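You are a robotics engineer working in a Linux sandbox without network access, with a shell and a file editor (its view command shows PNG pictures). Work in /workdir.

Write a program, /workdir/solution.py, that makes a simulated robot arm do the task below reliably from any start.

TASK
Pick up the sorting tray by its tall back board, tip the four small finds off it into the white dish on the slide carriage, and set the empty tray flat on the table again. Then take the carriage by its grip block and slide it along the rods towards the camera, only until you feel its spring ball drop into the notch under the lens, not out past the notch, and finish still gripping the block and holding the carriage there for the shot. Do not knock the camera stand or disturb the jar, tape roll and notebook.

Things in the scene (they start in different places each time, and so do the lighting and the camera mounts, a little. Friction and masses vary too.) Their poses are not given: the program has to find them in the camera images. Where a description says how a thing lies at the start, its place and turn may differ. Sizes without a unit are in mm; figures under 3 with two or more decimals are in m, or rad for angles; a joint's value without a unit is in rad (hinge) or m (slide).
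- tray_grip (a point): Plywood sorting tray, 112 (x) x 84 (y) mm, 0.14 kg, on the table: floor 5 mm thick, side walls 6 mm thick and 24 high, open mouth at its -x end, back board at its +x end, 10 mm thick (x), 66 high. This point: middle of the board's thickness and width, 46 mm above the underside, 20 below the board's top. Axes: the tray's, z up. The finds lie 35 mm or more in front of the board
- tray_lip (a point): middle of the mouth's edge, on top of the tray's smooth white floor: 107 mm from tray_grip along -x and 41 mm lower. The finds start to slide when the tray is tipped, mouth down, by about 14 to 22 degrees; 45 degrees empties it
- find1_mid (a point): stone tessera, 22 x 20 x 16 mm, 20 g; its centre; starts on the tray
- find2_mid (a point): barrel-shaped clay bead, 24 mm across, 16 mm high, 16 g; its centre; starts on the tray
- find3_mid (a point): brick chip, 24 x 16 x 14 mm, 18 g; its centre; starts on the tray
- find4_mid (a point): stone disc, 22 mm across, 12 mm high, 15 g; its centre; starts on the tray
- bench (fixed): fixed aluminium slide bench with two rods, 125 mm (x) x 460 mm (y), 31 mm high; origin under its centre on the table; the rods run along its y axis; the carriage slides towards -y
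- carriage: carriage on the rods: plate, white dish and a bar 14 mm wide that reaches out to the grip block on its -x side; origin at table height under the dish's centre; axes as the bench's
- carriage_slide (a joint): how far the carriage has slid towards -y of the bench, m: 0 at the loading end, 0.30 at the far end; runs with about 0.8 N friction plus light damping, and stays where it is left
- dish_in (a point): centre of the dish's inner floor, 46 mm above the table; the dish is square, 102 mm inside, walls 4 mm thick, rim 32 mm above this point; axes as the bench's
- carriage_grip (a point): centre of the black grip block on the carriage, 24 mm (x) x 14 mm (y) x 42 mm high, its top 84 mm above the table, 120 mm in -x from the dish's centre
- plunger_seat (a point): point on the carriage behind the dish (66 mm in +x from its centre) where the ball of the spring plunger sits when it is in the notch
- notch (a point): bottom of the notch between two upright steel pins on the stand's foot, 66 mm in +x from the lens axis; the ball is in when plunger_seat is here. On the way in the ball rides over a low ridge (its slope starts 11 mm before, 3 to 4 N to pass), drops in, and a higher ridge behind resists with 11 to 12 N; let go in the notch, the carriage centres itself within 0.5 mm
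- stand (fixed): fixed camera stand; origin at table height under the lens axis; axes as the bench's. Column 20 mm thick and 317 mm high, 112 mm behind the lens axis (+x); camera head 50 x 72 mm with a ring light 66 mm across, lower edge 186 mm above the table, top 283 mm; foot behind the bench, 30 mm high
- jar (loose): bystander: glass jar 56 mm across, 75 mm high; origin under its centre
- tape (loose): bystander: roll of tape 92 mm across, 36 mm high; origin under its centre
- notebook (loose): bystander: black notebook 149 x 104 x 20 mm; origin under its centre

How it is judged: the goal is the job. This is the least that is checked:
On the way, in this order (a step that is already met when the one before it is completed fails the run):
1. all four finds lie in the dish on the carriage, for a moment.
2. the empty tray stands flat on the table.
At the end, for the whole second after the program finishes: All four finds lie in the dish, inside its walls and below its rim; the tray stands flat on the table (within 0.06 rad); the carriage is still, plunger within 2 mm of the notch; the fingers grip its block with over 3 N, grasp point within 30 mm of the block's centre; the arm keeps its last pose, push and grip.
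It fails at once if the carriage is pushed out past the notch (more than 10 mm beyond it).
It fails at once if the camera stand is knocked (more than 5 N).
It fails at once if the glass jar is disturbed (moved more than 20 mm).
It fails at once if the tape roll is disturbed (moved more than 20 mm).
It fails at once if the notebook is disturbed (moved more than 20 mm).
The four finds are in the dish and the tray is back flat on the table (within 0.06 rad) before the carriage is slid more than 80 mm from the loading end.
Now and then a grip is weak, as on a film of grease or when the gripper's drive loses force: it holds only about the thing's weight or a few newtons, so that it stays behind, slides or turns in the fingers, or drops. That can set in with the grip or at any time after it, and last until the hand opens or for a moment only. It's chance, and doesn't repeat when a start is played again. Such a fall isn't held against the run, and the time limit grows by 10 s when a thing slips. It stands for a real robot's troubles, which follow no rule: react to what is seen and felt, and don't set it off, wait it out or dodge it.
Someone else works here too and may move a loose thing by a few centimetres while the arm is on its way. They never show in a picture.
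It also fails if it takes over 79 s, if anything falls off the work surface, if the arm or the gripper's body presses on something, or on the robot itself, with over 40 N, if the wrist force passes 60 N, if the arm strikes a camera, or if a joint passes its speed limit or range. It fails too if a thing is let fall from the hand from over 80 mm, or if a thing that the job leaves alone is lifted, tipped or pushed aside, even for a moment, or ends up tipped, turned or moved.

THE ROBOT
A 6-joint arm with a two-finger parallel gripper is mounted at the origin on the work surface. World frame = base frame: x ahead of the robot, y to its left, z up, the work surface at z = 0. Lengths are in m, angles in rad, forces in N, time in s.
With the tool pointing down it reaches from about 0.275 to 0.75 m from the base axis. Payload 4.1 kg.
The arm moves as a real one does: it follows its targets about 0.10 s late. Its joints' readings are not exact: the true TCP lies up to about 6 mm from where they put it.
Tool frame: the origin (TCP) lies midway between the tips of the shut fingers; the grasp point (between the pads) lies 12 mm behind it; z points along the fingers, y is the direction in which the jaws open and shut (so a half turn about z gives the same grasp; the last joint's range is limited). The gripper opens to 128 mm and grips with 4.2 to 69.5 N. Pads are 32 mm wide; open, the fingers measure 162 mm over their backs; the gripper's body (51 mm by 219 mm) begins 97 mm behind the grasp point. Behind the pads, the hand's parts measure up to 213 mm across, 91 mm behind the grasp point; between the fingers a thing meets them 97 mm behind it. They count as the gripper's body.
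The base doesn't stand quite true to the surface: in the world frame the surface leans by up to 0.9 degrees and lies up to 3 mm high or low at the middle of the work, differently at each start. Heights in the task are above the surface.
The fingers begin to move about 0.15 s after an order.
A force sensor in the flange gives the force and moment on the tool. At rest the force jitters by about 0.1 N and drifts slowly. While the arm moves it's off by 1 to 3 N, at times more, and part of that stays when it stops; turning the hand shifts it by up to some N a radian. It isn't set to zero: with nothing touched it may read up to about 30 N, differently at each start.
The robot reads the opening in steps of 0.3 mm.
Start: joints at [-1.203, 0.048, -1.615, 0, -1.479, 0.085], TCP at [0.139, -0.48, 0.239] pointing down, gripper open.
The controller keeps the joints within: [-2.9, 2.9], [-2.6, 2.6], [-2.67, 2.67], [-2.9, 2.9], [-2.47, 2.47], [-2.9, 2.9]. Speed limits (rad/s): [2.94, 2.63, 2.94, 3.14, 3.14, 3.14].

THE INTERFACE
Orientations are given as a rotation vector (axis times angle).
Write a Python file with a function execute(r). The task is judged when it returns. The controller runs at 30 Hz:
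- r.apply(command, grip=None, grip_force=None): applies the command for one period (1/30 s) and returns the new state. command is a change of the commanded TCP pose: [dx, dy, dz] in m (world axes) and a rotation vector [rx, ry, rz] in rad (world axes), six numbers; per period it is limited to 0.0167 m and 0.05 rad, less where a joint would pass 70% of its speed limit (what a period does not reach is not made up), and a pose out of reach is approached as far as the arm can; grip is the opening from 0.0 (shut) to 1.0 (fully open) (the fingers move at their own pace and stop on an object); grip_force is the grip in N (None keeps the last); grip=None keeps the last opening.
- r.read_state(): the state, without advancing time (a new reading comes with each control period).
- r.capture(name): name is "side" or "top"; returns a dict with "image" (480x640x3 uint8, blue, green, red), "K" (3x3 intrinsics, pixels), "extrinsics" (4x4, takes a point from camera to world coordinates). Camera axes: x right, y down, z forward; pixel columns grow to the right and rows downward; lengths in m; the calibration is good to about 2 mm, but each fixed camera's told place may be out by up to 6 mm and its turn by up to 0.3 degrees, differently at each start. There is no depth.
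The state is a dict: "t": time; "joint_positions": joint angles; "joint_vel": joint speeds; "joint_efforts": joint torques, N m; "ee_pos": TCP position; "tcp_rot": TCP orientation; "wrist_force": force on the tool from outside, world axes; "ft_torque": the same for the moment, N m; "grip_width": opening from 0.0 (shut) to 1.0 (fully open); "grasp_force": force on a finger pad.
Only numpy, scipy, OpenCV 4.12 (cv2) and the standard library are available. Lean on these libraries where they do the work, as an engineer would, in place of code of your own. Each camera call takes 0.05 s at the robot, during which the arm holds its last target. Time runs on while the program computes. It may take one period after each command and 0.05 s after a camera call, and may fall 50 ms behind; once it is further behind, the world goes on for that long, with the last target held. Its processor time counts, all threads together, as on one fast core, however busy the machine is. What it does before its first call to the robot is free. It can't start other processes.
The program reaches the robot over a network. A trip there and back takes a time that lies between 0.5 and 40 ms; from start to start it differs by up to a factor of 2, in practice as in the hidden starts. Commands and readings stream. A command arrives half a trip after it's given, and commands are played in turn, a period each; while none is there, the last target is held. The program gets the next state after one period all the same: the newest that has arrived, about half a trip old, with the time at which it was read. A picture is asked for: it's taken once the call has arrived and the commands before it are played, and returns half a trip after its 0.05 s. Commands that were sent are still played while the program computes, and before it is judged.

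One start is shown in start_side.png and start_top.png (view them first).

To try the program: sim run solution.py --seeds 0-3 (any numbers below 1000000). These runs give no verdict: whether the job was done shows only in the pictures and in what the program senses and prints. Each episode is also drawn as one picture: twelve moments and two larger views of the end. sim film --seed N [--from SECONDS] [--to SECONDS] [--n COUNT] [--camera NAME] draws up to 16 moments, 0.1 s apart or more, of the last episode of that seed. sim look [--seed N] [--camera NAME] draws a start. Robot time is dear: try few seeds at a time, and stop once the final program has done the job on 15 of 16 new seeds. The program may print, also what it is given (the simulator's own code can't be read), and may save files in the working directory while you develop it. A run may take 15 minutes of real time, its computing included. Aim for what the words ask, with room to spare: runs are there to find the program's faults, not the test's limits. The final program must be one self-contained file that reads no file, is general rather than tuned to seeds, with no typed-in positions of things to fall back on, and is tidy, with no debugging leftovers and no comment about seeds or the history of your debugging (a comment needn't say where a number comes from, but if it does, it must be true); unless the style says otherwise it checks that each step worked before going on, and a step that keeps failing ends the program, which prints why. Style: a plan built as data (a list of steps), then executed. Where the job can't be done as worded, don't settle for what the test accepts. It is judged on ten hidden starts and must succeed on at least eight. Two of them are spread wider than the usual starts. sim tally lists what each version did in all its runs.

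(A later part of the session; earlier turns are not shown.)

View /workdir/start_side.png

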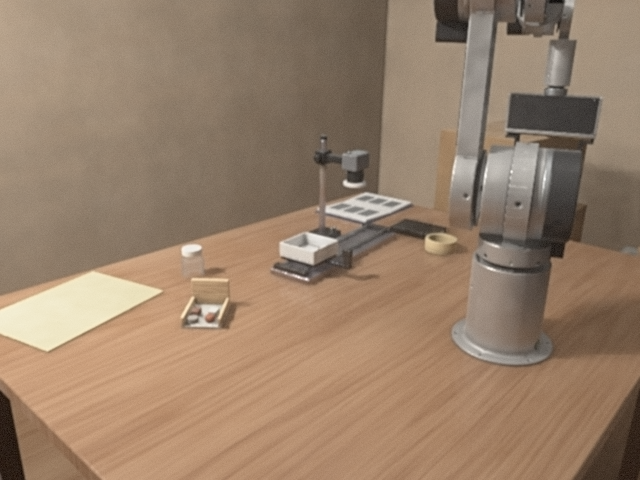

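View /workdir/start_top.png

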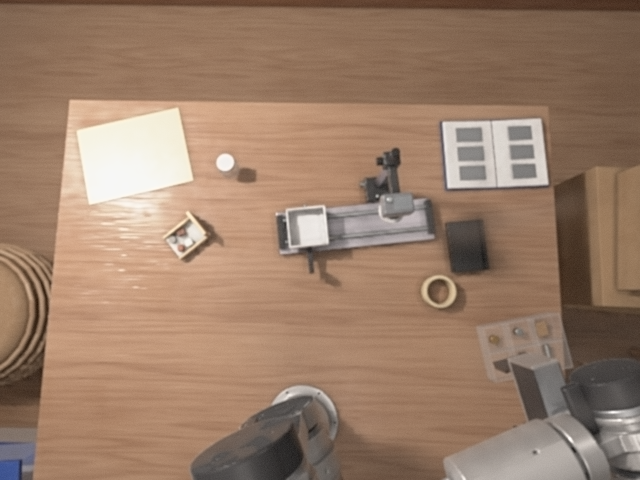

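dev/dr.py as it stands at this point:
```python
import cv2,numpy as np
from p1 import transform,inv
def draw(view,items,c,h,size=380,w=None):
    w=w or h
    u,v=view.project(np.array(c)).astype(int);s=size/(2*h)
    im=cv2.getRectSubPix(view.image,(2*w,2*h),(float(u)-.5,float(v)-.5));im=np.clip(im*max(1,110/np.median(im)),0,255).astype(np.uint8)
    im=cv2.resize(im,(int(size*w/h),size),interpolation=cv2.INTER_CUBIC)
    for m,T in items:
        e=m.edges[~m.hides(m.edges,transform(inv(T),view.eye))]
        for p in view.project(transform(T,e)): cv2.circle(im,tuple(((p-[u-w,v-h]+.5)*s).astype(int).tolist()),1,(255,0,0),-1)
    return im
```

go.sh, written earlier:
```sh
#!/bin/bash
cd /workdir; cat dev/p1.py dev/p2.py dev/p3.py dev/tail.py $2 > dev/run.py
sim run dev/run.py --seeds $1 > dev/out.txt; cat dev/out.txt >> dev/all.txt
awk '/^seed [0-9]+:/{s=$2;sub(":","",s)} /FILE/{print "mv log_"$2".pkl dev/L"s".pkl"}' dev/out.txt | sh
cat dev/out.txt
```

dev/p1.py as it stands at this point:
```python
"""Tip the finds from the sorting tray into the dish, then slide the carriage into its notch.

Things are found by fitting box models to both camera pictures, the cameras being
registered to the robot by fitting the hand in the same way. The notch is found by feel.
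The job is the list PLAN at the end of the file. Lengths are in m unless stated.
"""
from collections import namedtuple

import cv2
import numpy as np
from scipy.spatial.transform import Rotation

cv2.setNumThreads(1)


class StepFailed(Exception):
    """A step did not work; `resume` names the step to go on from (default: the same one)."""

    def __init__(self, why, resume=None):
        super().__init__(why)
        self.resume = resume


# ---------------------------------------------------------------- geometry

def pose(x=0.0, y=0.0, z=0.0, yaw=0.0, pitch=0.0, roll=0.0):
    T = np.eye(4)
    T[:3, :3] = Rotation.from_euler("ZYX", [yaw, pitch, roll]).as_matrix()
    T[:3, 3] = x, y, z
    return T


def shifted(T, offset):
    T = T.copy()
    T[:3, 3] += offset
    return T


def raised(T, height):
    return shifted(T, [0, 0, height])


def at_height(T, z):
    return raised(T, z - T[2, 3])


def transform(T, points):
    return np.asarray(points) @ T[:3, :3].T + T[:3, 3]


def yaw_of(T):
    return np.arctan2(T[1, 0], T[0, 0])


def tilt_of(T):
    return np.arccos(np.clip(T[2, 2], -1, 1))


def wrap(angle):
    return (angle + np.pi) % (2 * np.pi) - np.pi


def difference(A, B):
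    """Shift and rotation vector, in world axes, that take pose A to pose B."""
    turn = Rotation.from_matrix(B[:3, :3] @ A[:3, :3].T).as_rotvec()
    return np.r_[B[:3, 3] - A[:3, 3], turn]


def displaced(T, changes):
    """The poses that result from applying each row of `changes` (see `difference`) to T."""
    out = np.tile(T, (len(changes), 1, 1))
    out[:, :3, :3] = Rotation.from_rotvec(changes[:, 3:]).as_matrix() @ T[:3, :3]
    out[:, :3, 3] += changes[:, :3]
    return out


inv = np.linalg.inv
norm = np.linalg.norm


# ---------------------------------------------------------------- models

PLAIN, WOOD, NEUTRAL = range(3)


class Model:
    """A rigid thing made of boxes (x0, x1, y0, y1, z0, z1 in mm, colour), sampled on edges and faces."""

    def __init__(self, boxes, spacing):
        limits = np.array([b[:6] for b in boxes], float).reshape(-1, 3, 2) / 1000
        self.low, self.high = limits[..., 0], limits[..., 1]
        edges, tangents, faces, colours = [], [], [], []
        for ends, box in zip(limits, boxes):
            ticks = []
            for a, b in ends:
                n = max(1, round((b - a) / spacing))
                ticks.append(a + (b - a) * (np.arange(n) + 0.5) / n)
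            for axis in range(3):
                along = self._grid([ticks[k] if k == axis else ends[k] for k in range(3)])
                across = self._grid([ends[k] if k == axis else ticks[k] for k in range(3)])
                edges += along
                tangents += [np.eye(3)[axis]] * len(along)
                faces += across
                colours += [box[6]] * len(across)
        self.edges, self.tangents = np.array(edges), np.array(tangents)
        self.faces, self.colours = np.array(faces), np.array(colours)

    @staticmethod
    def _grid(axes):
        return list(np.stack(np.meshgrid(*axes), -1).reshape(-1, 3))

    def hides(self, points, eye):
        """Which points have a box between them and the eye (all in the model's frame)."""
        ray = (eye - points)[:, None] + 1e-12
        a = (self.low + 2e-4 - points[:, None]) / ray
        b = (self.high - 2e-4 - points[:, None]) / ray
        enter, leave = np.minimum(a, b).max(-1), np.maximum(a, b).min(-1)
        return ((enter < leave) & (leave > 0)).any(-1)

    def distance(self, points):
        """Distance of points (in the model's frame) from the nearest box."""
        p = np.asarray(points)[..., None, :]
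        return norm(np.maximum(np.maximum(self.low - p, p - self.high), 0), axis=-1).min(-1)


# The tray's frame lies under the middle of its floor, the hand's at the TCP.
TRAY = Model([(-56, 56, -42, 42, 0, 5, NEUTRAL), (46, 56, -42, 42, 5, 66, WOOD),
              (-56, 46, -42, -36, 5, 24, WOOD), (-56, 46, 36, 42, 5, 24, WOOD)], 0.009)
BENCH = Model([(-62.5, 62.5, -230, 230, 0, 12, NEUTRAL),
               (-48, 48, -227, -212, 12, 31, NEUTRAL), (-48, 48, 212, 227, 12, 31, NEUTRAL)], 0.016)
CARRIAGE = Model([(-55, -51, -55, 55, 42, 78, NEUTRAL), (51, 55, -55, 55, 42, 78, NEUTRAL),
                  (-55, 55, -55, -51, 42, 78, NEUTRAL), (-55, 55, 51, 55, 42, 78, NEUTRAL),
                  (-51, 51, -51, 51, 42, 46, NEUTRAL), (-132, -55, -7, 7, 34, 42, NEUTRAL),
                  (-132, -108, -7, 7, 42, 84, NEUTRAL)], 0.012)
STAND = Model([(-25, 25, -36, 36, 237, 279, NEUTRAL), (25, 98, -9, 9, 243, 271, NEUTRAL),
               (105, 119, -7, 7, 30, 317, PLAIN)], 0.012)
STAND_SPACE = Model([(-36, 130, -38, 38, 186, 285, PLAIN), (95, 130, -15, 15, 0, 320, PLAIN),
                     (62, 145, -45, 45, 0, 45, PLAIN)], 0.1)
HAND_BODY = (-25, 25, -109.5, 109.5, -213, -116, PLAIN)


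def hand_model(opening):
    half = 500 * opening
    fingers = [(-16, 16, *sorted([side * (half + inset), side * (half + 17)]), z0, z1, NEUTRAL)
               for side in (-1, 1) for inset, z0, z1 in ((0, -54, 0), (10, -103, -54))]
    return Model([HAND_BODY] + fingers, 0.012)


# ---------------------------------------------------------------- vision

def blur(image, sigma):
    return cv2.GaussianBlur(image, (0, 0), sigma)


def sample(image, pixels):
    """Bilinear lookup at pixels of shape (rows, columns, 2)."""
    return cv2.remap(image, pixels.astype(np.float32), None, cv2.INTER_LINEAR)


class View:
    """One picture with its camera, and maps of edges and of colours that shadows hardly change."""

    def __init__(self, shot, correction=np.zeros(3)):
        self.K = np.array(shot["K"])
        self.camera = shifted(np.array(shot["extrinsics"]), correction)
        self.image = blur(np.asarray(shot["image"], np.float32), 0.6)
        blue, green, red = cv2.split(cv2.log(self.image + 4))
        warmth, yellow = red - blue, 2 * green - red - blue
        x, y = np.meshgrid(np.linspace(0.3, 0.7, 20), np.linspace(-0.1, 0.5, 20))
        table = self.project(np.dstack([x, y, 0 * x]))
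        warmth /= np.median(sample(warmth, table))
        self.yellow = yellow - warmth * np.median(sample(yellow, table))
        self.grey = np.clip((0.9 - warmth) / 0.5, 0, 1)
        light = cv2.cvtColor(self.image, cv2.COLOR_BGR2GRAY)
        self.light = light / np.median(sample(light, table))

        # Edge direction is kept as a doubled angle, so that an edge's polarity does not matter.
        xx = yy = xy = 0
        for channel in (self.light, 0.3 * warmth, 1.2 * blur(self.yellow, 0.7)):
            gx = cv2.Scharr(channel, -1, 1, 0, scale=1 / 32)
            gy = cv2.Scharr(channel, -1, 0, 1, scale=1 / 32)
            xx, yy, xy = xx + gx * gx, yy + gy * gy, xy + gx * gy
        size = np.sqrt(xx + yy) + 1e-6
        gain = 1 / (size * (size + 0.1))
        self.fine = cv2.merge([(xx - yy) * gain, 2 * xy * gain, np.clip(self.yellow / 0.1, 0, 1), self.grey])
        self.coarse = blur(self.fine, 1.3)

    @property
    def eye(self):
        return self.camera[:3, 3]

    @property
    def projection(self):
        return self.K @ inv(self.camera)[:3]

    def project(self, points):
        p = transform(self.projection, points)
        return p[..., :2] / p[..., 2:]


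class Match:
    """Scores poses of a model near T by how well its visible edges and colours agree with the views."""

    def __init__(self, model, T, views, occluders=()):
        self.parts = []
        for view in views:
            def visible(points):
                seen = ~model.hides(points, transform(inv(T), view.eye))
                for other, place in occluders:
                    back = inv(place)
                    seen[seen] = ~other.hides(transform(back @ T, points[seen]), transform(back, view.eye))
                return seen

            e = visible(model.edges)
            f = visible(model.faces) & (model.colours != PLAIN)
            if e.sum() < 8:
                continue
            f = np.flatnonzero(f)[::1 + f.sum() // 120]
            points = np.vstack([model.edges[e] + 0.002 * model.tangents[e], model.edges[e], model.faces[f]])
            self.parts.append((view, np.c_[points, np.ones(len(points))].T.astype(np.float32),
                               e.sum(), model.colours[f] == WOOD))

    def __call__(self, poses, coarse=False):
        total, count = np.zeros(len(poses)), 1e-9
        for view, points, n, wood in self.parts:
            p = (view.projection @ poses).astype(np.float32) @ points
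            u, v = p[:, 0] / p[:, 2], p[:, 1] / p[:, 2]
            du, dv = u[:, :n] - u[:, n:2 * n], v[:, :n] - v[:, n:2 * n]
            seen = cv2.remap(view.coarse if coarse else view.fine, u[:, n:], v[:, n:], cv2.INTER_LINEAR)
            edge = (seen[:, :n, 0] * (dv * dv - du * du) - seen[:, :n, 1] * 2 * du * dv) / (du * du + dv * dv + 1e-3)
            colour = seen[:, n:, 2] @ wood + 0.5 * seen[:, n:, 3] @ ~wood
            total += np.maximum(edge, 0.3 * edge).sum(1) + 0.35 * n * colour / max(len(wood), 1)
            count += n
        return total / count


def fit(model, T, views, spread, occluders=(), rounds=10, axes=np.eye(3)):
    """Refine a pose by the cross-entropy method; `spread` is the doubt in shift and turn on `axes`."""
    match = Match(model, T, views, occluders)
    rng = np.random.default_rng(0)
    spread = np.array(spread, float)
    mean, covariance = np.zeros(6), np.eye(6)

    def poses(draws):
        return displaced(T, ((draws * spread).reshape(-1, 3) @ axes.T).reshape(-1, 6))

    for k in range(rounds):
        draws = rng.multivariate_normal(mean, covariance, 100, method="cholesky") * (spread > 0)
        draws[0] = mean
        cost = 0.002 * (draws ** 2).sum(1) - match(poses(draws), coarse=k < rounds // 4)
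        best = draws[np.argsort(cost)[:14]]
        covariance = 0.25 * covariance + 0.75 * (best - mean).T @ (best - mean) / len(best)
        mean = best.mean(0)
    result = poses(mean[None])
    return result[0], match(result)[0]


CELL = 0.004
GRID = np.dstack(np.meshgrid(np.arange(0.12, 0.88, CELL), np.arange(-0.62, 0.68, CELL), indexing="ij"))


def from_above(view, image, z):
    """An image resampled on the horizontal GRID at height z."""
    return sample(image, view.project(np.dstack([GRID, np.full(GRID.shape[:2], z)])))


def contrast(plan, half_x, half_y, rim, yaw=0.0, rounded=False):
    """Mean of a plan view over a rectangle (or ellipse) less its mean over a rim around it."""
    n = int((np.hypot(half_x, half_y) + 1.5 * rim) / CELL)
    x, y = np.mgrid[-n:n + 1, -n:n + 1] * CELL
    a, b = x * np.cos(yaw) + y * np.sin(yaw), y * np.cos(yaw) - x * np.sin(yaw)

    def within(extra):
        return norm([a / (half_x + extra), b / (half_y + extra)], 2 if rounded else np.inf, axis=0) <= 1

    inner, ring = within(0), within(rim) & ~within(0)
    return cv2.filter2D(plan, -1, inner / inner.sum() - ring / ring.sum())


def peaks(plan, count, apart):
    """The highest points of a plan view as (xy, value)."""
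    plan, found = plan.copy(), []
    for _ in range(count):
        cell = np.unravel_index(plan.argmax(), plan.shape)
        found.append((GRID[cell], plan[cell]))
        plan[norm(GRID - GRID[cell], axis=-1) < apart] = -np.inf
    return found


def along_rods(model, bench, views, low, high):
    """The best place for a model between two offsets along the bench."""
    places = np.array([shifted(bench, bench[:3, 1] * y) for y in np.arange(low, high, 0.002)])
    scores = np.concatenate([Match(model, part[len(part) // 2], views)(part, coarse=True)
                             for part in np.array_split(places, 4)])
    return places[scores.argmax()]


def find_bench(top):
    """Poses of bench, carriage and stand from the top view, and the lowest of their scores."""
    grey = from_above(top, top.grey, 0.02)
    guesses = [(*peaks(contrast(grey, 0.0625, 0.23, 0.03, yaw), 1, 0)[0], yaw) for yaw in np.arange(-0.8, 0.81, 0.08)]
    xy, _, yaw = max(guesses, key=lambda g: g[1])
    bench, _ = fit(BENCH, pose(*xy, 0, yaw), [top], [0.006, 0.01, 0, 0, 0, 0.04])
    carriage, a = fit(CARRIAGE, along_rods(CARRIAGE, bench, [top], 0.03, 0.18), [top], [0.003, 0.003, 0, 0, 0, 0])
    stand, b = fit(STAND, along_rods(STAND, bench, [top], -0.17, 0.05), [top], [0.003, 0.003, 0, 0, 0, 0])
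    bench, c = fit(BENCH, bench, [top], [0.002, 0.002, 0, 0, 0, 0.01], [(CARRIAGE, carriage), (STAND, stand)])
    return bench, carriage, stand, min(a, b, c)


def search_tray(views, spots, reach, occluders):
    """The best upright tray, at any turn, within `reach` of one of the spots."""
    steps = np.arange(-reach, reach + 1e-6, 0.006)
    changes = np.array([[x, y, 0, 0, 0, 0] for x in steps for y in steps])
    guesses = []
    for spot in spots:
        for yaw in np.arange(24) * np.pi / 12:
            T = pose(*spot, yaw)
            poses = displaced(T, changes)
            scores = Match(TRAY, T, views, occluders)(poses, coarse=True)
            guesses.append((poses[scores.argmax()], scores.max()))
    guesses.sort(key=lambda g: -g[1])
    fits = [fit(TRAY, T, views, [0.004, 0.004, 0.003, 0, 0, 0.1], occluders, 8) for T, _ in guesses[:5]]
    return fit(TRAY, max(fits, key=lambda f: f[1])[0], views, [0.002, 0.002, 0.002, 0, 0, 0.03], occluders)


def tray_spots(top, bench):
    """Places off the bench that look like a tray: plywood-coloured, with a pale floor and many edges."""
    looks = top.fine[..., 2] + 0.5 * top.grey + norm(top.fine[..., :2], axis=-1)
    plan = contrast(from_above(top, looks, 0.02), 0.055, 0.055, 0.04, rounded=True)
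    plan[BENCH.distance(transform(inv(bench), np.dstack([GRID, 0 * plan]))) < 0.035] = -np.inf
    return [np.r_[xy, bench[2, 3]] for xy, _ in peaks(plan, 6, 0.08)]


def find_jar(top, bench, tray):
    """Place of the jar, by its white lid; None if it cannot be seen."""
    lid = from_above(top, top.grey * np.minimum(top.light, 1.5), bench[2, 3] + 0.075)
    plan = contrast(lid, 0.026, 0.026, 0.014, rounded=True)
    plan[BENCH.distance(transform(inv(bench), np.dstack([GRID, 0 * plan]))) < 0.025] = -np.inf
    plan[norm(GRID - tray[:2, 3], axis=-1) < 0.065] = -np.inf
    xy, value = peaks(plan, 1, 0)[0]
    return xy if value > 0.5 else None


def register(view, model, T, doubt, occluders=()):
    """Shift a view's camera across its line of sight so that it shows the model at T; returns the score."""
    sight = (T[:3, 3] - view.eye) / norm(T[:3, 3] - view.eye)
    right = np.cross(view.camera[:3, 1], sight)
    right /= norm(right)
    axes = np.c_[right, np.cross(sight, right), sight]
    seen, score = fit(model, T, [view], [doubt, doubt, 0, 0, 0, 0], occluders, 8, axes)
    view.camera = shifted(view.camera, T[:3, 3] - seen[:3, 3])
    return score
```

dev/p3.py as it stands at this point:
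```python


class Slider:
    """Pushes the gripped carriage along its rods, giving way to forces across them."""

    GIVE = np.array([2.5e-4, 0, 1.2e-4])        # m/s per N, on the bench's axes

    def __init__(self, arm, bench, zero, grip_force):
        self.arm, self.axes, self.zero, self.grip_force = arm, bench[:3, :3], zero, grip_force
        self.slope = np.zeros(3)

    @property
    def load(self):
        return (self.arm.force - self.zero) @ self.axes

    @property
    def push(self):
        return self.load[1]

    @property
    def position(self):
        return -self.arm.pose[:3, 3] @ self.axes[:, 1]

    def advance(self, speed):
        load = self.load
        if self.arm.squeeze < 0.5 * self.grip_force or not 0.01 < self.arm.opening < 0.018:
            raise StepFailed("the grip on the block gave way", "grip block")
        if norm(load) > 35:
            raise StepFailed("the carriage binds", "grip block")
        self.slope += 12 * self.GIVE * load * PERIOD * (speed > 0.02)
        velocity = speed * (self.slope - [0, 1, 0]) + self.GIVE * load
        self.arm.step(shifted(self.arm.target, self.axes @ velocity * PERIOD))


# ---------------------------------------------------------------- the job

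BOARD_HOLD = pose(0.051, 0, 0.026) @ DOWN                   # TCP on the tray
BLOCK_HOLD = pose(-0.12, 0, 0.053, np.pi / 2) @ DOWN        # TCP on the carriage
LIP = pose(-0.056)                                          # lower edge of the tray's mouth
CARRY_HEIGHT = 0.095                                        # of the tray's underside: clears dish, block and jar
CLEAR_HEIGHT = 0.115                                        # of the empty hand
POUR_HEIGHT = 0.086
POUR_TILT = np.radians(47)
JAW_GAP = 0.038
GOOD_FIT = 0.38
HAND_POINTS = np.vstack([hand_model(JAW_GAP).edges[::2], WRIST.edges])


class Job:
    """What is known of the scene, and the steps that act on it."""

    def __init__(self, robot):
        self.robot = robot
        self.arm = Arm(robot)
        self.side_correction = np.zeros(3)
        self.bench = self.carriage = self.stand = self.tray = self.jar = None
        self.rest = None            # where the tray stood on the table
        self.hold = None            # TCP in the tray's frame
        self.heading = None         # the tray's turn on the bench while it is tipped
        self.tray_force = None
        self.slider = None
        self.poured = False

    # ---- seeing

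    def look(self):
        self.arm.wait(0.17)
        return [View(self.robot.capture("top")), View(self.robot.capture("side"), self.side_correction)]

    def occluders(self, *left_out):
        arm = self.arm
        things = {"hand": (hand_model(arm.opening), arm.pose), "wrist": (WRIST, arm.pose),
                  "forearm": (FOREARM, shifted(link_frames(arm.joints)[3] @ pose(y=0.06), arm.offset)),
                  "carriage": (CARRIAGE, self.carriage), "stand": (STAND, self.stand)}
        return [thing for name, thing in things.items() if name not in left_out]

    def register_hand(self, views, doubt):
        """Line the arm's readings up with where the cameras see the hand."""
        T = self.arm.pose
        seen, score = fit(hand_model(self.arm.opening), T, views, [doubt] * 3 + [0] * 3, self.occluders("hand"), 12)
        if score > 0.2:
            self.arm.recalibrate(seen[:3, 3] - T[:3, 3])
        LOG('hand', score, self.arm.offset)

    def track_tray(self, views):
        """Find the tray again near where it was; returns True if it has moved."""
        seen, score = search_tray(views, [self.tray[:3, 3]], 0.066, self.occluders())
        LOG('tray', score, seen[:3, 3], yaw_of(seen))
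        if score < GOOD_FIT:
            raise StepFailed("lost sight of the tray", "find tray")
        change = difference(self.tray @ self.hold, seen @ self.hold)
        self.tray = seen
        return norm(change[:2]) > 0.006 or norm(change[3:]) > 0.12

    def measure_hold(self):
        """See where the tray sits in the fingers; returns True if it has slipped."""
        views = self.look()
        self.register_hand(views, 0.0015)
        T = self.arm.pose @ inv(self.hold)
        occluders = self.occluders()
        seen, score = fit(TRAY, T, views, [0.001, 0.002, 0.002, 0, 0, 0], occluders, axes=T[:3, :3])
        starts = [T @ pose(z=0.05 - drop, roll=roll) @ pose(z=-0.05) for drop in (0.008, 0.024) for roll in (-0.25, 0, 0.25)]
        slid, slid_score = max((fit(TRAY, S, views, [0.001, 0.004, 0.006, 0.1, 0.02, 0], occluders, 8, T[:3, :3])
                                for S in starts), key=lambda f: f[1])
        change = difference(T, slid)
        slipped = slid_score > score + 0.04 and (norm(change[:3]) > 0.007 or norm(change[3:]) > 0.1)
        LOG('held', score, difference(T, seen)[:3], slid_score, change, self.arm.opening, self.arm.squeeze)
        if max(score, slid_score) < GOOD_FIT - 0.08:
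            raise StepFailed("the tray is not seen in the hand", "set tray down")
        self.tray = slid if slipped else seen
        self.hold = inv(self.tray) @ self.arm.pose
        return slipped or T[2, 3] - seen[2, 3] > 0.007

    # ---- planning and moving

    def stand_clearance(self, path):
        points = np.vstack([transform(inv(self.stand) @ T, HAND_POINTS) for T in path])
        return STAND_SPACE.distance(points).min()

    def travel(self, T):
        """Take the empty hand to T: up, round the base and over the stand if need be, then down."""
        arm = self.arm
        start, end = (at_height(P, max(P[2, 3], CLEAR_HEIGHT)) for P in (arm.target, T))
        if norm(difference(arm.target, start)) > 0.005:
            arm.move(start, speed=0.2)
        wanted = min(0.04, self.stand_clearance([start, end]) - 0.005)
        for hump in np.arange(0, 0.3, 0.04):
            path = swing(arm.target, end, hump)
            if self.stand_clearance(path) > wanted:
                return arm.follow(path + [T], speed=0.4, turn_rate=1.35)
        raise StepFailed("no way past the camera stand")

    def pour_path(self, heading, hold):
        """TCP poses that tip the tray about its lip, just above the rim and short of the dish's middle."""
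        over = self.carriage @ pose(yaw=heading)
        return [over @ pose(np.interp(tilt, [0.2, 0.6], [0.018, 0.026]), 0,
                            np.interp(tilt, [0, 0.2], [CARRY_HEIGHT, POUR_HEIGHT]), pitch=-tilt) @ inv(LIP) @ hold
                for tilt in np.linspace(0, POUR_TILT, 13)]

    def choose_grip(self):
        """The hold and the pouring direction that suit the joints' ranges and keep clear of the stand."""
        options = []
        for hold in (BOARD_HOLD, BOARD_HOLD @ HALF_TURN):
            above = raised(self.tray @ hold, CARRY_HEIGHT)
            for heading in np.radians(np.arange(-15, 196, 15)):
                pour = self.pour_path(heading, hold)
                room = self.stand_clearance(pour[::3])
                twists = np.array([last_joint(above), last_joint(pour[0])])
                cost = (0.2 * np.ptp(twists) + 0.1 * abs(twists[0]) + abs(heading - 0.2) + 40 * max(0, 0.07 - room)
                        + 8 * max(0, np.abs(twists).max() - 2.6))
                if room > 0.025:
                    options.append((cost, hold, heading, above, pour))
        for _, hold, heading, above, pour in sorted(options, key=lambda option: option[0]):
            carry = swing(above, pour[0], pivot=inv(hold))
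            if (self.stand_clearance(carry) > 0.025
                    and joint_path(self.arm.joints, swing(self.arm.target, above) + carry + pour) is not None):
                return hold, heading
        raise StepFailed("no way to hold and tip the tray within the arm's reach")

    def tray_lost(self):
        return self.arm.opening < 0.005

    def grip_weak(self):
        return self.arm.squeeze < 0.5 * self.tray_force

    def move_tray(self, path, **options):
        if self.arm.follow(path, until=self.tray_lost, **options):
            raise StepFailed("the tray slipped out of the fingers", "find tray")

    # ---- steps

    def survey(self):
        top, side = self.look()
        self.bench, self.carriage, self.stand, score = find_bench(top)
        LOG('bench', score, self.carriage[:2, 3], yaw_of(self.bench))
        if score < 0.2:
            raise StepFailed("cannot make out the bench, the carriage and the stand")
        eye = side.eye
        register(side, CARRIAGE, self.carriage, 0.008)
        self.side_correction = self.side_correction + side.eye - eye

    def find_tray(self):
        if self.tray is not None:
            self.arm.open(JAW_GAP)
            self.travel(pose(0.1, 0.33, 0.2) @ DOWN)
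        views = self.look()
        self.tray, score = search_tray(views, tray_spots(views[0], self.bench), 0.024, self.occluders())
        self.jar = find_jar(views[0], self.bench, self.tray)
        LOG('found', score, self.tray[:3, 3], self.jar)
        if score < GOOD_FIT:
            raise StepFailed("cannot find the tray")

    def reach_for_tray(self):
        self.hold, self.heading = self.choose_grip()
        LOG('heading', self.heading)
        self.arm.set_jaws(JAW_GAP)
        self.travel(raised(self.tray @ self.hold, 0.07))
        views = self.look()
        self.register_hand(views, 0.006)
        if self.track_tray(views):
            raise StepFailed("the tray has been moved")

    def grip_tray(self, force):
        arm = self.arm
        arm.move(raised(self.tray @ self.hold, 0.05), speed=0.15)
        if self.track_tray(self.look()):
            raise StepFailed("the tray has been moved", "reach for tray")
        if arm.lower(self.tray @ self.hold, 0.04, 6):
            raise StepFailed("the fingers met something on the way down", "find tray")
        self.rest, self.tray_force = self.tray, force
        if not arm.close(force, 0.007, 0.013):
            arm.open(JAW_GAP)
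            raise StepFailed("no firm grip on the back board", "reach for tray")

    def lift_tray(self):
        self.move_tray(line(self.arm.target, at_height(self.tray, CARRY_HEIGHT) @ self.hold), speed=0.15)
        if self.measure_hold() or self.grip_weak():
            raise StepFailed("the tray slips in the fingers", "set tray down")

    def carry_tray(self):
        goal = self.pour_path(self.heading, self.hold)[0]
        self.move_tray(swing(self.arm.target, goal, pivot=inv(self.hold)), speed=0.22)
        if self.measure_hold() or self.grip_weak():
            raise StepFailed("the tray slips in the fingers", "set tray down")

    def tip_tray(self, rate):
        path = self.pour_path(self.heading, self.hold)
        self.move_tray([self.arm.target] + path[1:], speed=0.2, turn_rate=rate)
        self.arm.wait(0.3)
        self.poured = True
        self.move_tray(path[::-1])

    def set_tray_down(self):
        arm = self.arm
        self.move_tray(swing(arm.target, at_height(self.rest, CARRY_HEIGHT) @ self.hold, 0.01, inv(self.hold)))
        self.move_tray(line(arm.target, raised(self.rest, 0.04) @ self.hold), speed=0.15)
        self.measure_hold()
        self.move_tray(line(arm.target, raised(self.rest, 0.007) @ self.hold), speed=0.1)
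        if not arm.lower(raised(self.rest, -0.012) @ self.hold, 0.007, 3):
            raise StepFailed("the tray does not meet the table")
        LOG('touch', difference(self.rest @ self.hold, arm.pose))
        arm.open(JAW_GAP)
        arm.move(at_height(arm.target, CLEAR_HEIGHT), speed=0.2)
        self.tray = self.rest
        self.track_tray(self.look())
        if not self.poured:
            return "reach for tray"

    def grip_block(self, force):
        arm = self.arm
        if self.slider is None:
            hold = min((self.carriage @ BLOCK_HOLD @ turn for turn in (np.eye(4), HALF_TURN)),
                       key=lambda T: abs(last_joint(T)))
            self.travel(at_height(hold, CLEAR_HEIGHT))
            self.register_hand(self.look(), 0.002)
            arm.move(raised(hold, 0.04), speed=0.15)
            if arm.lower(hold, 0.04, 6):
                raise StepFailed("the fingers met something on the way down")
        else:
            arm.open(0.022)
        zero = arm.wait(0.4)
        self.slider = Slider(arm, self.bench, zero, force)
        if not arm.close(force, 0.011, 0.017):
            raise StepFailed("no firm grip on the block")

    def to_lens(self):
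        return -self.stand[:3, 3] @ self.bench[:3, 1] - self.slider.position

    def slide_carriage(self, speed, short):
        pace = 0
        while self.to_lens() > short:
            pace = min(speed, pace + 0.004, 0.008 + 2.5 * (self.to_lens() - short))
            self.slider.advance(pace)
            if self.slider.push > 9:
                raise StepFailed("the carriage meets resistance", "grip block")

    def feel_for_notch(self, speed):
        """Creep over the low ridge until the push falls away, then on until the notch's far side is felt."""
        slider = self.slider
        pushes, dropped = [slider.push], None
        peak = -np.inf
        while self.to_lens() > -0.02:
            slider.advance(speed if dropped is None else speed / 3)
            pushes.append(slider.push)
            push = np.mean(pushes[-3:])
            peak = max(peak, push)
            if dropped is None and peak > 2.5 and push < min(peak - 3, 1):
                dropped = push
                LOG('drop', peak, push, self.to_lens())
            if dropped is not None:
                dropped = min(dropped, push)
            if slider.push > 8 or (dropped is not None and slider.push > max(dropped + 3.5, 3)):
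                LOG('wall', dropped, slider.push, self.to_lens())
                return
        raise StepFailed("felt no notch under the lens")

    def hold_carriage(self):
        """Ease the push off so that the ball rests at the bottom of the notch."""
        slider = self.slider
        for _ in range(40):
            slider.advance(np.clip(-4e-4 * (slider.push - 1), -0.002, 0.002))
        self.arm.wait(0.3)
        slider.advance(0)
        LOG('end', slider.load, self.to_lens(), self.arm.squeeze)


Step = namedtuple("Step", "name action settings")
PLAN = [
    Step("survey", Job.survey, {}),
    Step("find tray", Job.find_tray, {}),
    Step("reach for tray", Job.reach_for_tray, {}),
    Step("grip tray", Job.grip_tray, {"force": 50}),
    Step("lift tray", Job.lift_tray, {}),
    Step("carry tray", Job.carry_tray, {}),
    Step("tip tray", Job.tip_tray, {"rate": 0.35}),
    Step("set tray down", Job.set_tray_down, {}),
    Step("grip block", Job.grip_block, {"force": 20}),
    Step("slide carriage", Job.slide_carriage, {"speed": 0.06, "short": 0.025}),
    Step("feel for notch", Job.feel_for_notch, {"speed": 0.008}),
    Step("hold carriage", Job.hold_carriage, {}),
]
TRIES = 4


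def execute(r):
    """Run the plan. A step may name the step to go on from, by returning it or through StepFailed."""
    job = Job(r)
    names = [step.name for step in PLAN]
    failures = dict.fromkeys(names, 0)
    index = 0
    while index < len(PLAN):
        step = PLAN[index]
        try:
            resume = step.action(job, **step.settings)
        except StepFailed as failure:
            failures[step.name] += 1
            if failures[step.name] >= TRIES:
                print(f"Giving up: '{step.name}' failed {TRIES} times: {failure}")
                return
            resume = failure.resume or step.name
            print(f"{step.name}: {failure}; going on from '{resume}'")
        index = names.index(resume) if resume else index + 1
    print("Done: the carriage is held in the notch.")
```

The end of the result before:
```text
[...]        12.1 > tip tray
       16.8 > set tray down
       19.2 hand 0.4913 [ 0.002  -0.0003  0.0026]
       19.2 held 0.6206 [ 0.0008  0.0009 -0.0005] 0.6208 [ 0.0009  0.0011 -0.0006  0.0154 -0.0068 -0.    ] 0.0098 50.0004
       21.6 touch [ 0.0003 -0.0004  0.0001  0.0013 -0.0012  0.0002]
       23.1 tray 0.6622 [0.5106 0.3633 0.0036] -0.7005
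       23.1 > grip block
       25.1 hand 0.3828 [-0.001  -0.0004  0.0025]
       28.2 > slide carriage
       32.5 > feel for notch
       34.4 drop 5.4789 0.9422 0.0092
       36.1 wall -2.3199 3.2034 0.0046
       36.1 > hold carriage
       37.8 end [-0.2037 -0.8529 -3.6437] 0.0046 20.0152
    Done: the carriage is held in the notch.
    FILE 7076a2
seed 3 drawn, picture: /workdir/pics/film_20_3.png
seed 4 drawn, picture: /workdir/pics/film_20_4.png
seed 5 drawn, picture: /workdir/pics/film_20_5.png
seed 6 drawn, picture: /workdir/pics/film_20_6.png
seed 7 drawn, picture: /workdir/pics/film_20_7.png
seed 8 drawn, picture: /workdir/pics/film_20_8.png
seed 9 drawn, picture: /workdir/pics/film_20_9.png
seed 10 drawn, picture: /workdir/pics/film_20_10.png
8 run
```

```bash
cd /workdir/dev
python3 - <<'E'
s=open('p1.py').read()
a=s.index('    def __init__(self, model, T, views, occluders=()):');b=s.index('def fit(')
s=s[:a]+'''    HIDDEN = 0.3        # what an edge scores when something else covers it: more than a miss, less than a hit

    def __init__(self, model, T, views, occluders=()):
        self.parts, self.shown, self.covered = [], 0.0, 0.0
        for view in views:
            def uncovered(points):
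                seen = np.ones(len(points), bool)
                for other, place in occluders:
                    back = inv(place)
                    seen[seen] = ~other.hides(transform(back @ T, points[seen]), transform(back, view.eye))
                return seen

            eye = transform(inv(T), view.eye)
            e = np.flatnonzero(~model.hides(model.edges, eye))
            f = np.flatnonzero(~model.hides(model.faces, eye) & (model.colours != PLAIN))
            # Samples that fall on the same spot of the picture share their weight.
            pixels = view.project(transform(T, model.edges[e]))
            weights = 1 / np.exp(-cdist(pixels, pixels, "sqeuclidean").clip(0, 30) / 3).sum(1)
            seen = uncovered(model.edges[e])
            self.shown += weights[seen].sum()
            self.covered += weights[~seen].sum()
            if seen.any():
                f = f[::1 + len(f) // 160]
                e, f = e[seen], f[uncovered(model.faces[f])]
                points = np.vstack([model.edges[e] + 0.002 * model.tangents[e], model.edges[e], model.faces[f]])
                self.parts.append((view, np.c_[points, np.ones(len(points))].T.astype(np.float32),
                                   weights[seen], model.colours[f] == WOOD))

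    def __call__(self, poses, coarse=False):
        total = np.full(len(poses), self.HIDDEN * self.covered)
        for view, points, weights, wood in self.parts:
            n = len(weights)
            p = (view.projection @ poses).astype(np.float32) @ points
            u, v = p[:, 0] / p[:, 2], p[:, 1] / p[:, 2]
            du, dv = u[:, :n] - u[:, n:2 * n], v[:, :n] - v[:, n:2 * n]
            seen = cv2.remap(view.coarse if coarse else view.fine, u[:, n:], v[:, n:], cv2.INTER_LINEAR)
            edge = (seen[:, :n, 0] * (dv * dv - du * du) - seen[:, :n, 1] * 2 * du * dv) / (du * du + dv * dv + 1e-3)
            colour = seen[:, n:, 2] @ wood + 0.5 * seen[:, n:, 3] @ ~wood
            total += np.maximum(edge, 0.3 * edge) @ weights + 0.35 * weights.sum() * colour / max(len(wood), 1)
        return total / (self.shown + self.covered)


'''+s[b:]
s=s.replace("from scipy.spatial.transform","from scipy.spatial.distance import cdist\nfrom scipy.spatial.transform")
open('p1.py','w').write(s)
E
cat > lib.py <<'E'
import sys,pickle,time,glob
from dr import draw
exec(open('p1.py').read()+open('p2.py').read()+open('p3.py').read())
np.set_printoptions(precision=4,suppress=True,linewidth=170)
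def LOG(*a): print('  ',*[round(float(x),3) if isinstance(x,(float,np.floating)) else x for x in a])
class Fake:
    def __init__(s,S,k): s.S=S;s.k=k
    def read_state(s): return s.S[s.k][2]['state']
    def apply(s,*a,**k): return s.read_state()
    def capture(s,n): return s.S[s.k+(n=='side')][1]
def jobat(S,k):
    j=Job(Fake(S,k));sn=S[k][2]
    for n,v in sn.items(): setattr(j,n,v)
    j.arm.recalibrate(sn['offset']);j.first_view=View(S[0][1]);return j
def shots(sd): return pickle.load(open(f'L{sd}.pkl','rb'))['shots']
E
cat > t4.py <<'E'
from lib import *
o=[]
for sd in range(3,11):
    S=shots(sd);T0=S[4][2]['tray']
    for k in range(4,len(S),2):
        j=jobat(S,k)
        if j.step in('reach for tray','grip tray'):
            V=j.look();t=time.time();T,s=search_tray(V,[T0[:3,3]],.066,j.occluders());print(sd,k,round(s,3),difference(T0,T),round(time.time()-t,2))
            if sd==3 and k<8:o.append(np.vstack([draw(v,[(TRAY,T)],T[:3,3]+[0,0,.04],50,500) for v in V]))
        if j.step in('lift tray','carry tray'): j.measure_hold()
cv2.imwrite('z.png',np.hstack(o))
E
OMP_NUM_THREADS=1 python3 t4.py
```

View /workdir/dev/z.png

```text
3 4 0.492 [ 0.0008 -0.      0.0004  0.      0.      0.0221] 0.24
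3 6 0.525 [ 0.0007 -0.     -0.0002  0.      0.      0.0143] 0.27
3 8 0.472 [ 0.0012 -0.0002 -0.0005  0.      0.      0.0129] 0.24
3 10 0.531 [ 0.0003  0.0004  0.0002  0.      0.     -0.0004] 0.27
4 4 0.561 [-0.0001 -0.0007 -0.0002  0.      0.     -0.003 ] 0.25
4 6 0.515 [-0.     -0.0006 -0.0004  0.      0.     -0.0017] 0.24
   hand 0.453 [0.0009 0.0002 0.0001]
   held 0.459 [-0.0004 -0.     -0.0008] 0.459 [-0.0003 -0.0003 -0.0023  0.0182 -0.001   0.    ] 0.01 49.962
   hand 0.397 [-0.0002 -0.0007  0.0004]
   held 0.488 [-0.0005  0.001   0.0043] 0.495 [-0.0004  0.0014  0.0061  0.0049 -0.0183  0.    ] 0.01 49.963
5 4 0.506 [-0.0029  0.0009  0.001   0.      0.      0.0242] 0.21
5 6 0.481 [-0.003   0.0012  0.0006  0.      0.      0.0254] 0.23
   hand 0.397 [ 0.0006 -0.0019  0.0017]
   held 0.417 [ 0.0029 -0.0006  0.0003] 0.425 [ 0.0059 -0.0017 -0.0015  0.0099  0.0093  0.    ] 0.01 49.954
   hand 0.422 [ 0.001  -0.0029  0.0013]
   held 0.444 [ 0.0002 -0.0011  0.001 ] 0.467 [ 0.      0.0012  0.0037  0.0934  0.0366 -0.0022] 0.01 49.954
6 4 0.477 [ 0.0003 -0.0008 -0.0004  0.      0.     -0.0036] 0.22
6 6 0.473 [-0.0003 -0.0004 -0.0001  0.      0.     -0.0044] 0.21
   hand 0.47 [-0.0044  0.0004  0.002 ]
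   held 0.469 [-0.0007  0.0013  0.0005] 0.476 [-0.0009  0.0016  0.0002  0.0077  0.0074  0.    ] 0.01 49.983
   hand 0.404 [-0.005  -0.0006  0.0041]
   held 0.392 [-0.0008  0.0002  0.0033] 0.422 [ 0.002  -0.0077 -0.     -0.0793 -0.0241 -0.0006] 0.01 49.983
7 4 0.497 [-0.001  -0.0015  0.0023  0.      0.      0.0032] 0.26
7 6 0.491 [-0.002  -0.001   0.0025  0.      0.      0.0146] 0.26
   hand 0.472 [ 0.0026 -0.0016  0.002 ]
   held 0.457 [-0.0007  0.0006  0.001 ] 0.467 [-0.0007  0.0007 -0.0001  0.0141 -0.0154 -0.0016] 0.01 49.992
   hand 0.411 [ 0.0025 -0.0015  0.0038]
   held 0.482 [ 0.0005 -0.0003 -0.0006] 0.496 [ 0.0003 -0.0023 -0.0007 -0.0673 -0.022  -0.001 ] 0.01 49.992
8 4 0.498 [-0.0005 -0.0005 -0.002   0.      0.      0.001 ] 0.21
8 6 0.466 [-0.0009 -0.0003 -0.0019  0.      0.      0.0038] 0.2
   hand 0.406 [ 0.0002 -0.0062  0.0034]
   held 0.458 [-0.0007  0.0002 -0.0021] 0.458 [-0.0006  0.0001 -0.0023 -0.001   0.0028 -0.    ] 0.01 50.004
   hand 0.427 [-0.0008 -0.0057  0.0041]
   held 0.501 [-0.0006 -0.001   0.001 ] 0.5 [-0.0004 -0.0013  0.0015 -0.0089 -0.0094 -0.    ] 0.01 50.004
9 4 0.453 [ 0.0011 -0.0012 -0.0011  0.      0.      0.0091] 0.2
9 6 0.462 [ 0.0001 -0.0002 -0.0004  0.      0.     -0.0009] 0.21
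   hand 0.468 [ 0.0069 -0.0007  0.0056]
   held 0.448 [0.0003 0.0011 0.0018] 0.461 [-0.0011  0.0033 -0.0008  0.0737  0.0517 -0.0002] 0.01 49.912
   hand 0.433 [0.0068 0.     0.0065]
   held 0.52 [ 0.0005 -0.0008 -0.0001] 0.523 [ 0.0005 -0.0012  0.     -0.0129 -0.0026  0.    ] 0.01 49.912
10 4 0.578 [-0.0001  0.0004 -0.0001  0.      0.     -0.0019] 0.26
10 6 0.53 [ 0.0004 -0.0003 -0.0008  0.      0.     -0.003 ] 0.25
   hand 0.445 [ 0.0025 -0.0013  0.0018]
   held 0.487 [-0.0003  0.0012 -0.0013] 0.497 [-0.0008  0.0001 -0.0031 -0.0284  0.0281  0.0005] 0.01 49.929
   hand 0.408 [ 0.001  -0.0014  0.0016]
   held 0.449 [0.0002 0.0009 0.0009] 0.45 [-0.      0.      0.0009 -0.0288  0.0012  0.    ] 0.01 49.93
```

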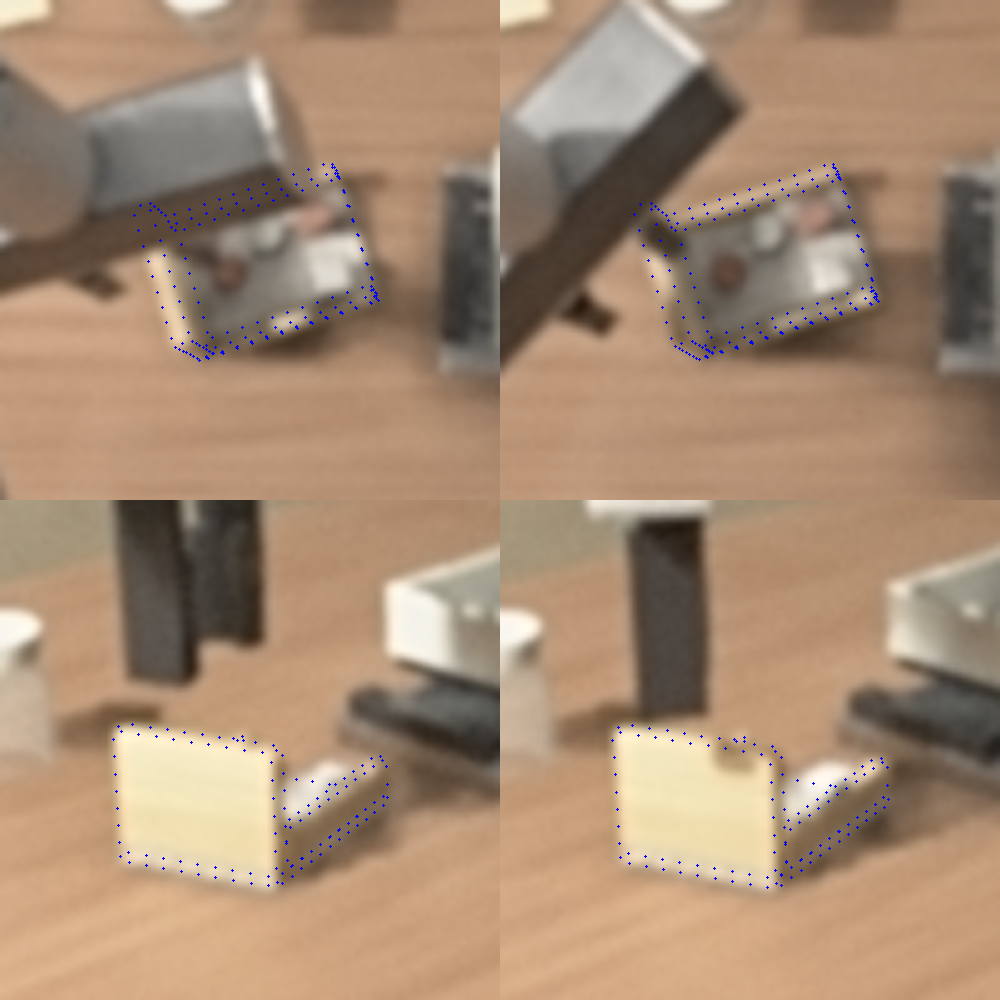

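```bash
cd /workdir/dev
sed -i 's/self.travel(pose(0.1, 0.33, 0.2) @ DOWN)/self.travel(LOOKOUT)/; s/^LIP = pose/LOOKOUT = pose(0.28, -0.13, 0.2, np.pi \/ 2) @ DOWN          # where the hand is out of both cameras'"'"' way\nLIP = pose/; s/^GOOD_FIT = 0.38/GOOD_FIT = 0.35/' p3.py
cat > inj.sh <<'E'
#!/bin/bash
# seeds step delay mode [stop]
cat > /workdir/dev/inj.py <<X
_I=dict(t=None,on=0)
_ap=_Rec.apply
def _inj(s,c,**k):
    t=_R['states'][-1]['t'] if _R['states'] else 0
    if _R['step']=="$2" and _I['t'] is None: _I['t']=t+$3
    if _I['t'] is not None and t>=_I['t']:
        _I['on']+=1
        if _I['on']==1: LOG('INJECT $4'); k=dict(grip=0.02/.128) if "$4"=='drop' else dict(grip_force=4.2)
        if _I['on']==10 and "$4"=='drop': k=dict(grip=0)
    return _ap(s,c,**k)
_Rec.apply=_inj
if "$5":
    def _stop(job,_f=PLAN[1].action):
        try: _f(job)
        finally:
            if _I['on']: raise RuntimeError('stop')
    PLAN[1]=PLAN[1]._replace(action=_stop)
X
/workdir/dev/go.sh $1 dev/inj.py
E
chmod +x inj.sh
(./inj.sh 11 "carry tray" 0.5 drop 1; ./inj.sh 12 "tip tray" 0.1 drop 1; ./inj.sh 13 "tip tray" 1.6 drop 1;  ./inj.sh 14 "tip tray" 3.2 drop 1; ./inj.sh 15 "carry tray" 0.3 force 1; ./inj.sh 16 "carry tray" 1.3 drop 1 ) | grep -E "^seed.*ran|peaks|INJECT|found|going|held|Done|Giv"
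cat > v2.py <<'E'
from lib import *
o=[]
for sd in sys.argv[1:]:
    S=shots(sd);j=jobat(S,len(S)-2)
    o.append(np.hstack([draw(v,[],j.carriage[:3,3]+[-.02,.1,.04],75,390) for v in j.look()]))
if len(o)%2:o.append(0*o[0])
cv2.imwrite('z.png',np.vstack([np.hstack(o[i:i+2]) for i in range(0,len(o),2)]))
E
python3 v2.py 11 12 13 14 15 16
```

View /workdir/dev/z.png

```text
seed 11: ran (17.32 s, 1.91 s of it while the program computed)
  peaks (forces smoothed over 0.04 s; joint_speed as a share of its limit): {'wrist_N': 3.09, 'joint_speed': 0.35}
       0.6 found 0.5399 [0.5362 0.2582 0.0012] [0.656 0.26 ]
       9.7 held 0.4141 [-0.0003 -0.0001 -0.0005] 0.4205 [ 0.0002  0.      0.0001 -0.001  -0.0219 -0.    ] 0.0098 49.9988
       10.2 INJECT drop
    carry tray: the tray slipped out of the fingers; going on from 'find tray'
       15.2 found 0.5069 [ 0.5531  0.224  -0.0018] [0.656 0.26 ]
  peaks (forces smoothed over 0.04 s; joint_speed as a share of its limit): {'wrist_N': 62.95, 'joint_speed': 0.51}
       0.6 found 0.5794 [ 0.5722  0.2891 -0.0042] [0.752 0.272]
       10.2 held 0.5156 [0.0009 0.0003 0.0012] 0.5172 [ 0.0005  0.0004  0.0013  0.0001  0.0181 -0.    ] 0.0098 50.0
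       12.1 held 0.4254 [0.0003 0.0011 0.0001] 0.4356 [-0.0006  0.0033  0.0027  0.08    0.0179 -0.0004] 0.0098 50.0008
       12.3 INJECT drop
       19.1 held 0.4507 [-0.0001 -0.0019 -0.0007] 0.5141 [-0.0002 -0.0025 -0.0243 -0.0022  0.0089 -0.    ] 0.0101 47.5607
    grip block: the fingers met something on the way down; going on from 'grip block'
seed 13: ran (20.0 s, 2.03 s of it while the program computed)
  peaks (forces smoothed over 0.04 s; joint_speed as a share of its limit): {'wrist_N': 3.24, 'joint_speed': 0.35}
       0.6 found 0.4625 [ 0.563   0.3541 -0.0015] [0.728 0.268]
       10.4 held 0.3515 [0.0003 0.0007 0.0011] 0.3631 [-0.0025  0.0003  0.0041  0.0302  0.058   0.0008] 0.0098 50.0002
       12.7 held 0.3771 [-0.0001  0.0011  0.0053] 0.3805 [-0.0006  0.0004  0.0064 -0.0276 -0.0229 -0.0021] 0.0098 50.0
       14.3 INJECT drop
    tip tray: the tray slipped out of the fingers; going on from 'find tray'
       17.9 found 0.3898 [ 0.726  -0.4742  0.0051] [0.728 0.268]
seed 14: ran (48.48 s, 2.01 s of it while the program computed)
  peaks (forces smoothed over 0.04 s; joint_speed as a share of its limit): {'wrist_N': 6.27, 'joint_speed': 0.49}
       0.6 found 0.5498 [ 0.5319  0.3856 -0.0005] [0.732 0.256]
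    grip tray: no firm grip on the back board; going on from 'reach for tray'
       16.2 held 0.4721 [ 0.0004  0.0007 -0.0022] 0.4717 [ 0.0007  0.0003 -0.0016 -0.0174 -0.01   -0.    ] 0.0098 49.9919
       19.5 held 0.4961 [0.0002 0.0004 0.0041] 0.5045 [ 0.0001  0.0015  0.0032  0.0393  0.0168 -0.    ] 0.0098 49.992
       22.7 INJECT drop
       28.2 held 0.5017 [-0.0011  0.0016 -0.0102] 0.5266 [ 0.0017 -0.0031 -0.0142 -0.0826 -0.02   -0.0008] 0.0098 50.0009
    Done: the carriage is held in the notch.
seed 15: ran (2.94 s, 1.01 s of it while the program computed)
  peaks (forces smoothed over 0.04 s; joint_speed as a share of its limit): {'wrist_N': 0.03, 'joint_speed': 0.0}
       0.6 found 0.4321 [ 0.7132 -0.4757  0.0046] [0.744 0.2  ]
    reach for tray: no way to hold and tip the tray within the arm's reach; going on from 'reach for tray'
    reach for tray: no way to hold and tip the tray within the arm's reach; going on from 'reach for tray'
    reach for tray: no way to hold and tip the tray within the arm's reach; going on from 'reach for tray'
    Giving up: 'reach for tray' failed 4 times: no way to hold and tip the tray within the arm's reach
seed 16: ran (19.02 s, 1.89 s of it while the program computed)
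  peaks (forces smoothed over 0.04 s; joint_speed as a share of its limit): {'wrist_N': 2.92, 'joint_speed': 0.38}
       0.6 found 0.6525 [ 0.3905  0.3833 -0.0005] [0.728 0.248]
       10.0 held 0.535 [ 0.     -0.0004 -0.0001] 0.5586 [ 0.0005  0.0006 -0.0013  0.0311 -0.0137 -0.0015] 0.0098 50.001
       11.3 INJECT drop
    carry tray: the tray slipped out of the fingers; going on from 'find tray'
       16.9 found 0.6177 [0.5909 0.2396 0.0004] [0.728 0.248]
Traceback (most recent call last):
  File "/workdir/dev/v2.py", line 4, in <module>
    S=shots(sd);j=jobat(S,len(S)-2)
  File "/workdir/dev/lib.py", line 15, in shots
    def shots(sd): return pickle.load(open(f'L{sd}.pkl','rb'))['shots']
                                      ~~~~^^^^^^^^^^^^^^^^^^^
FileNotFoundError: [Errno 2] No such file or directory: 'L12.pkl'
```

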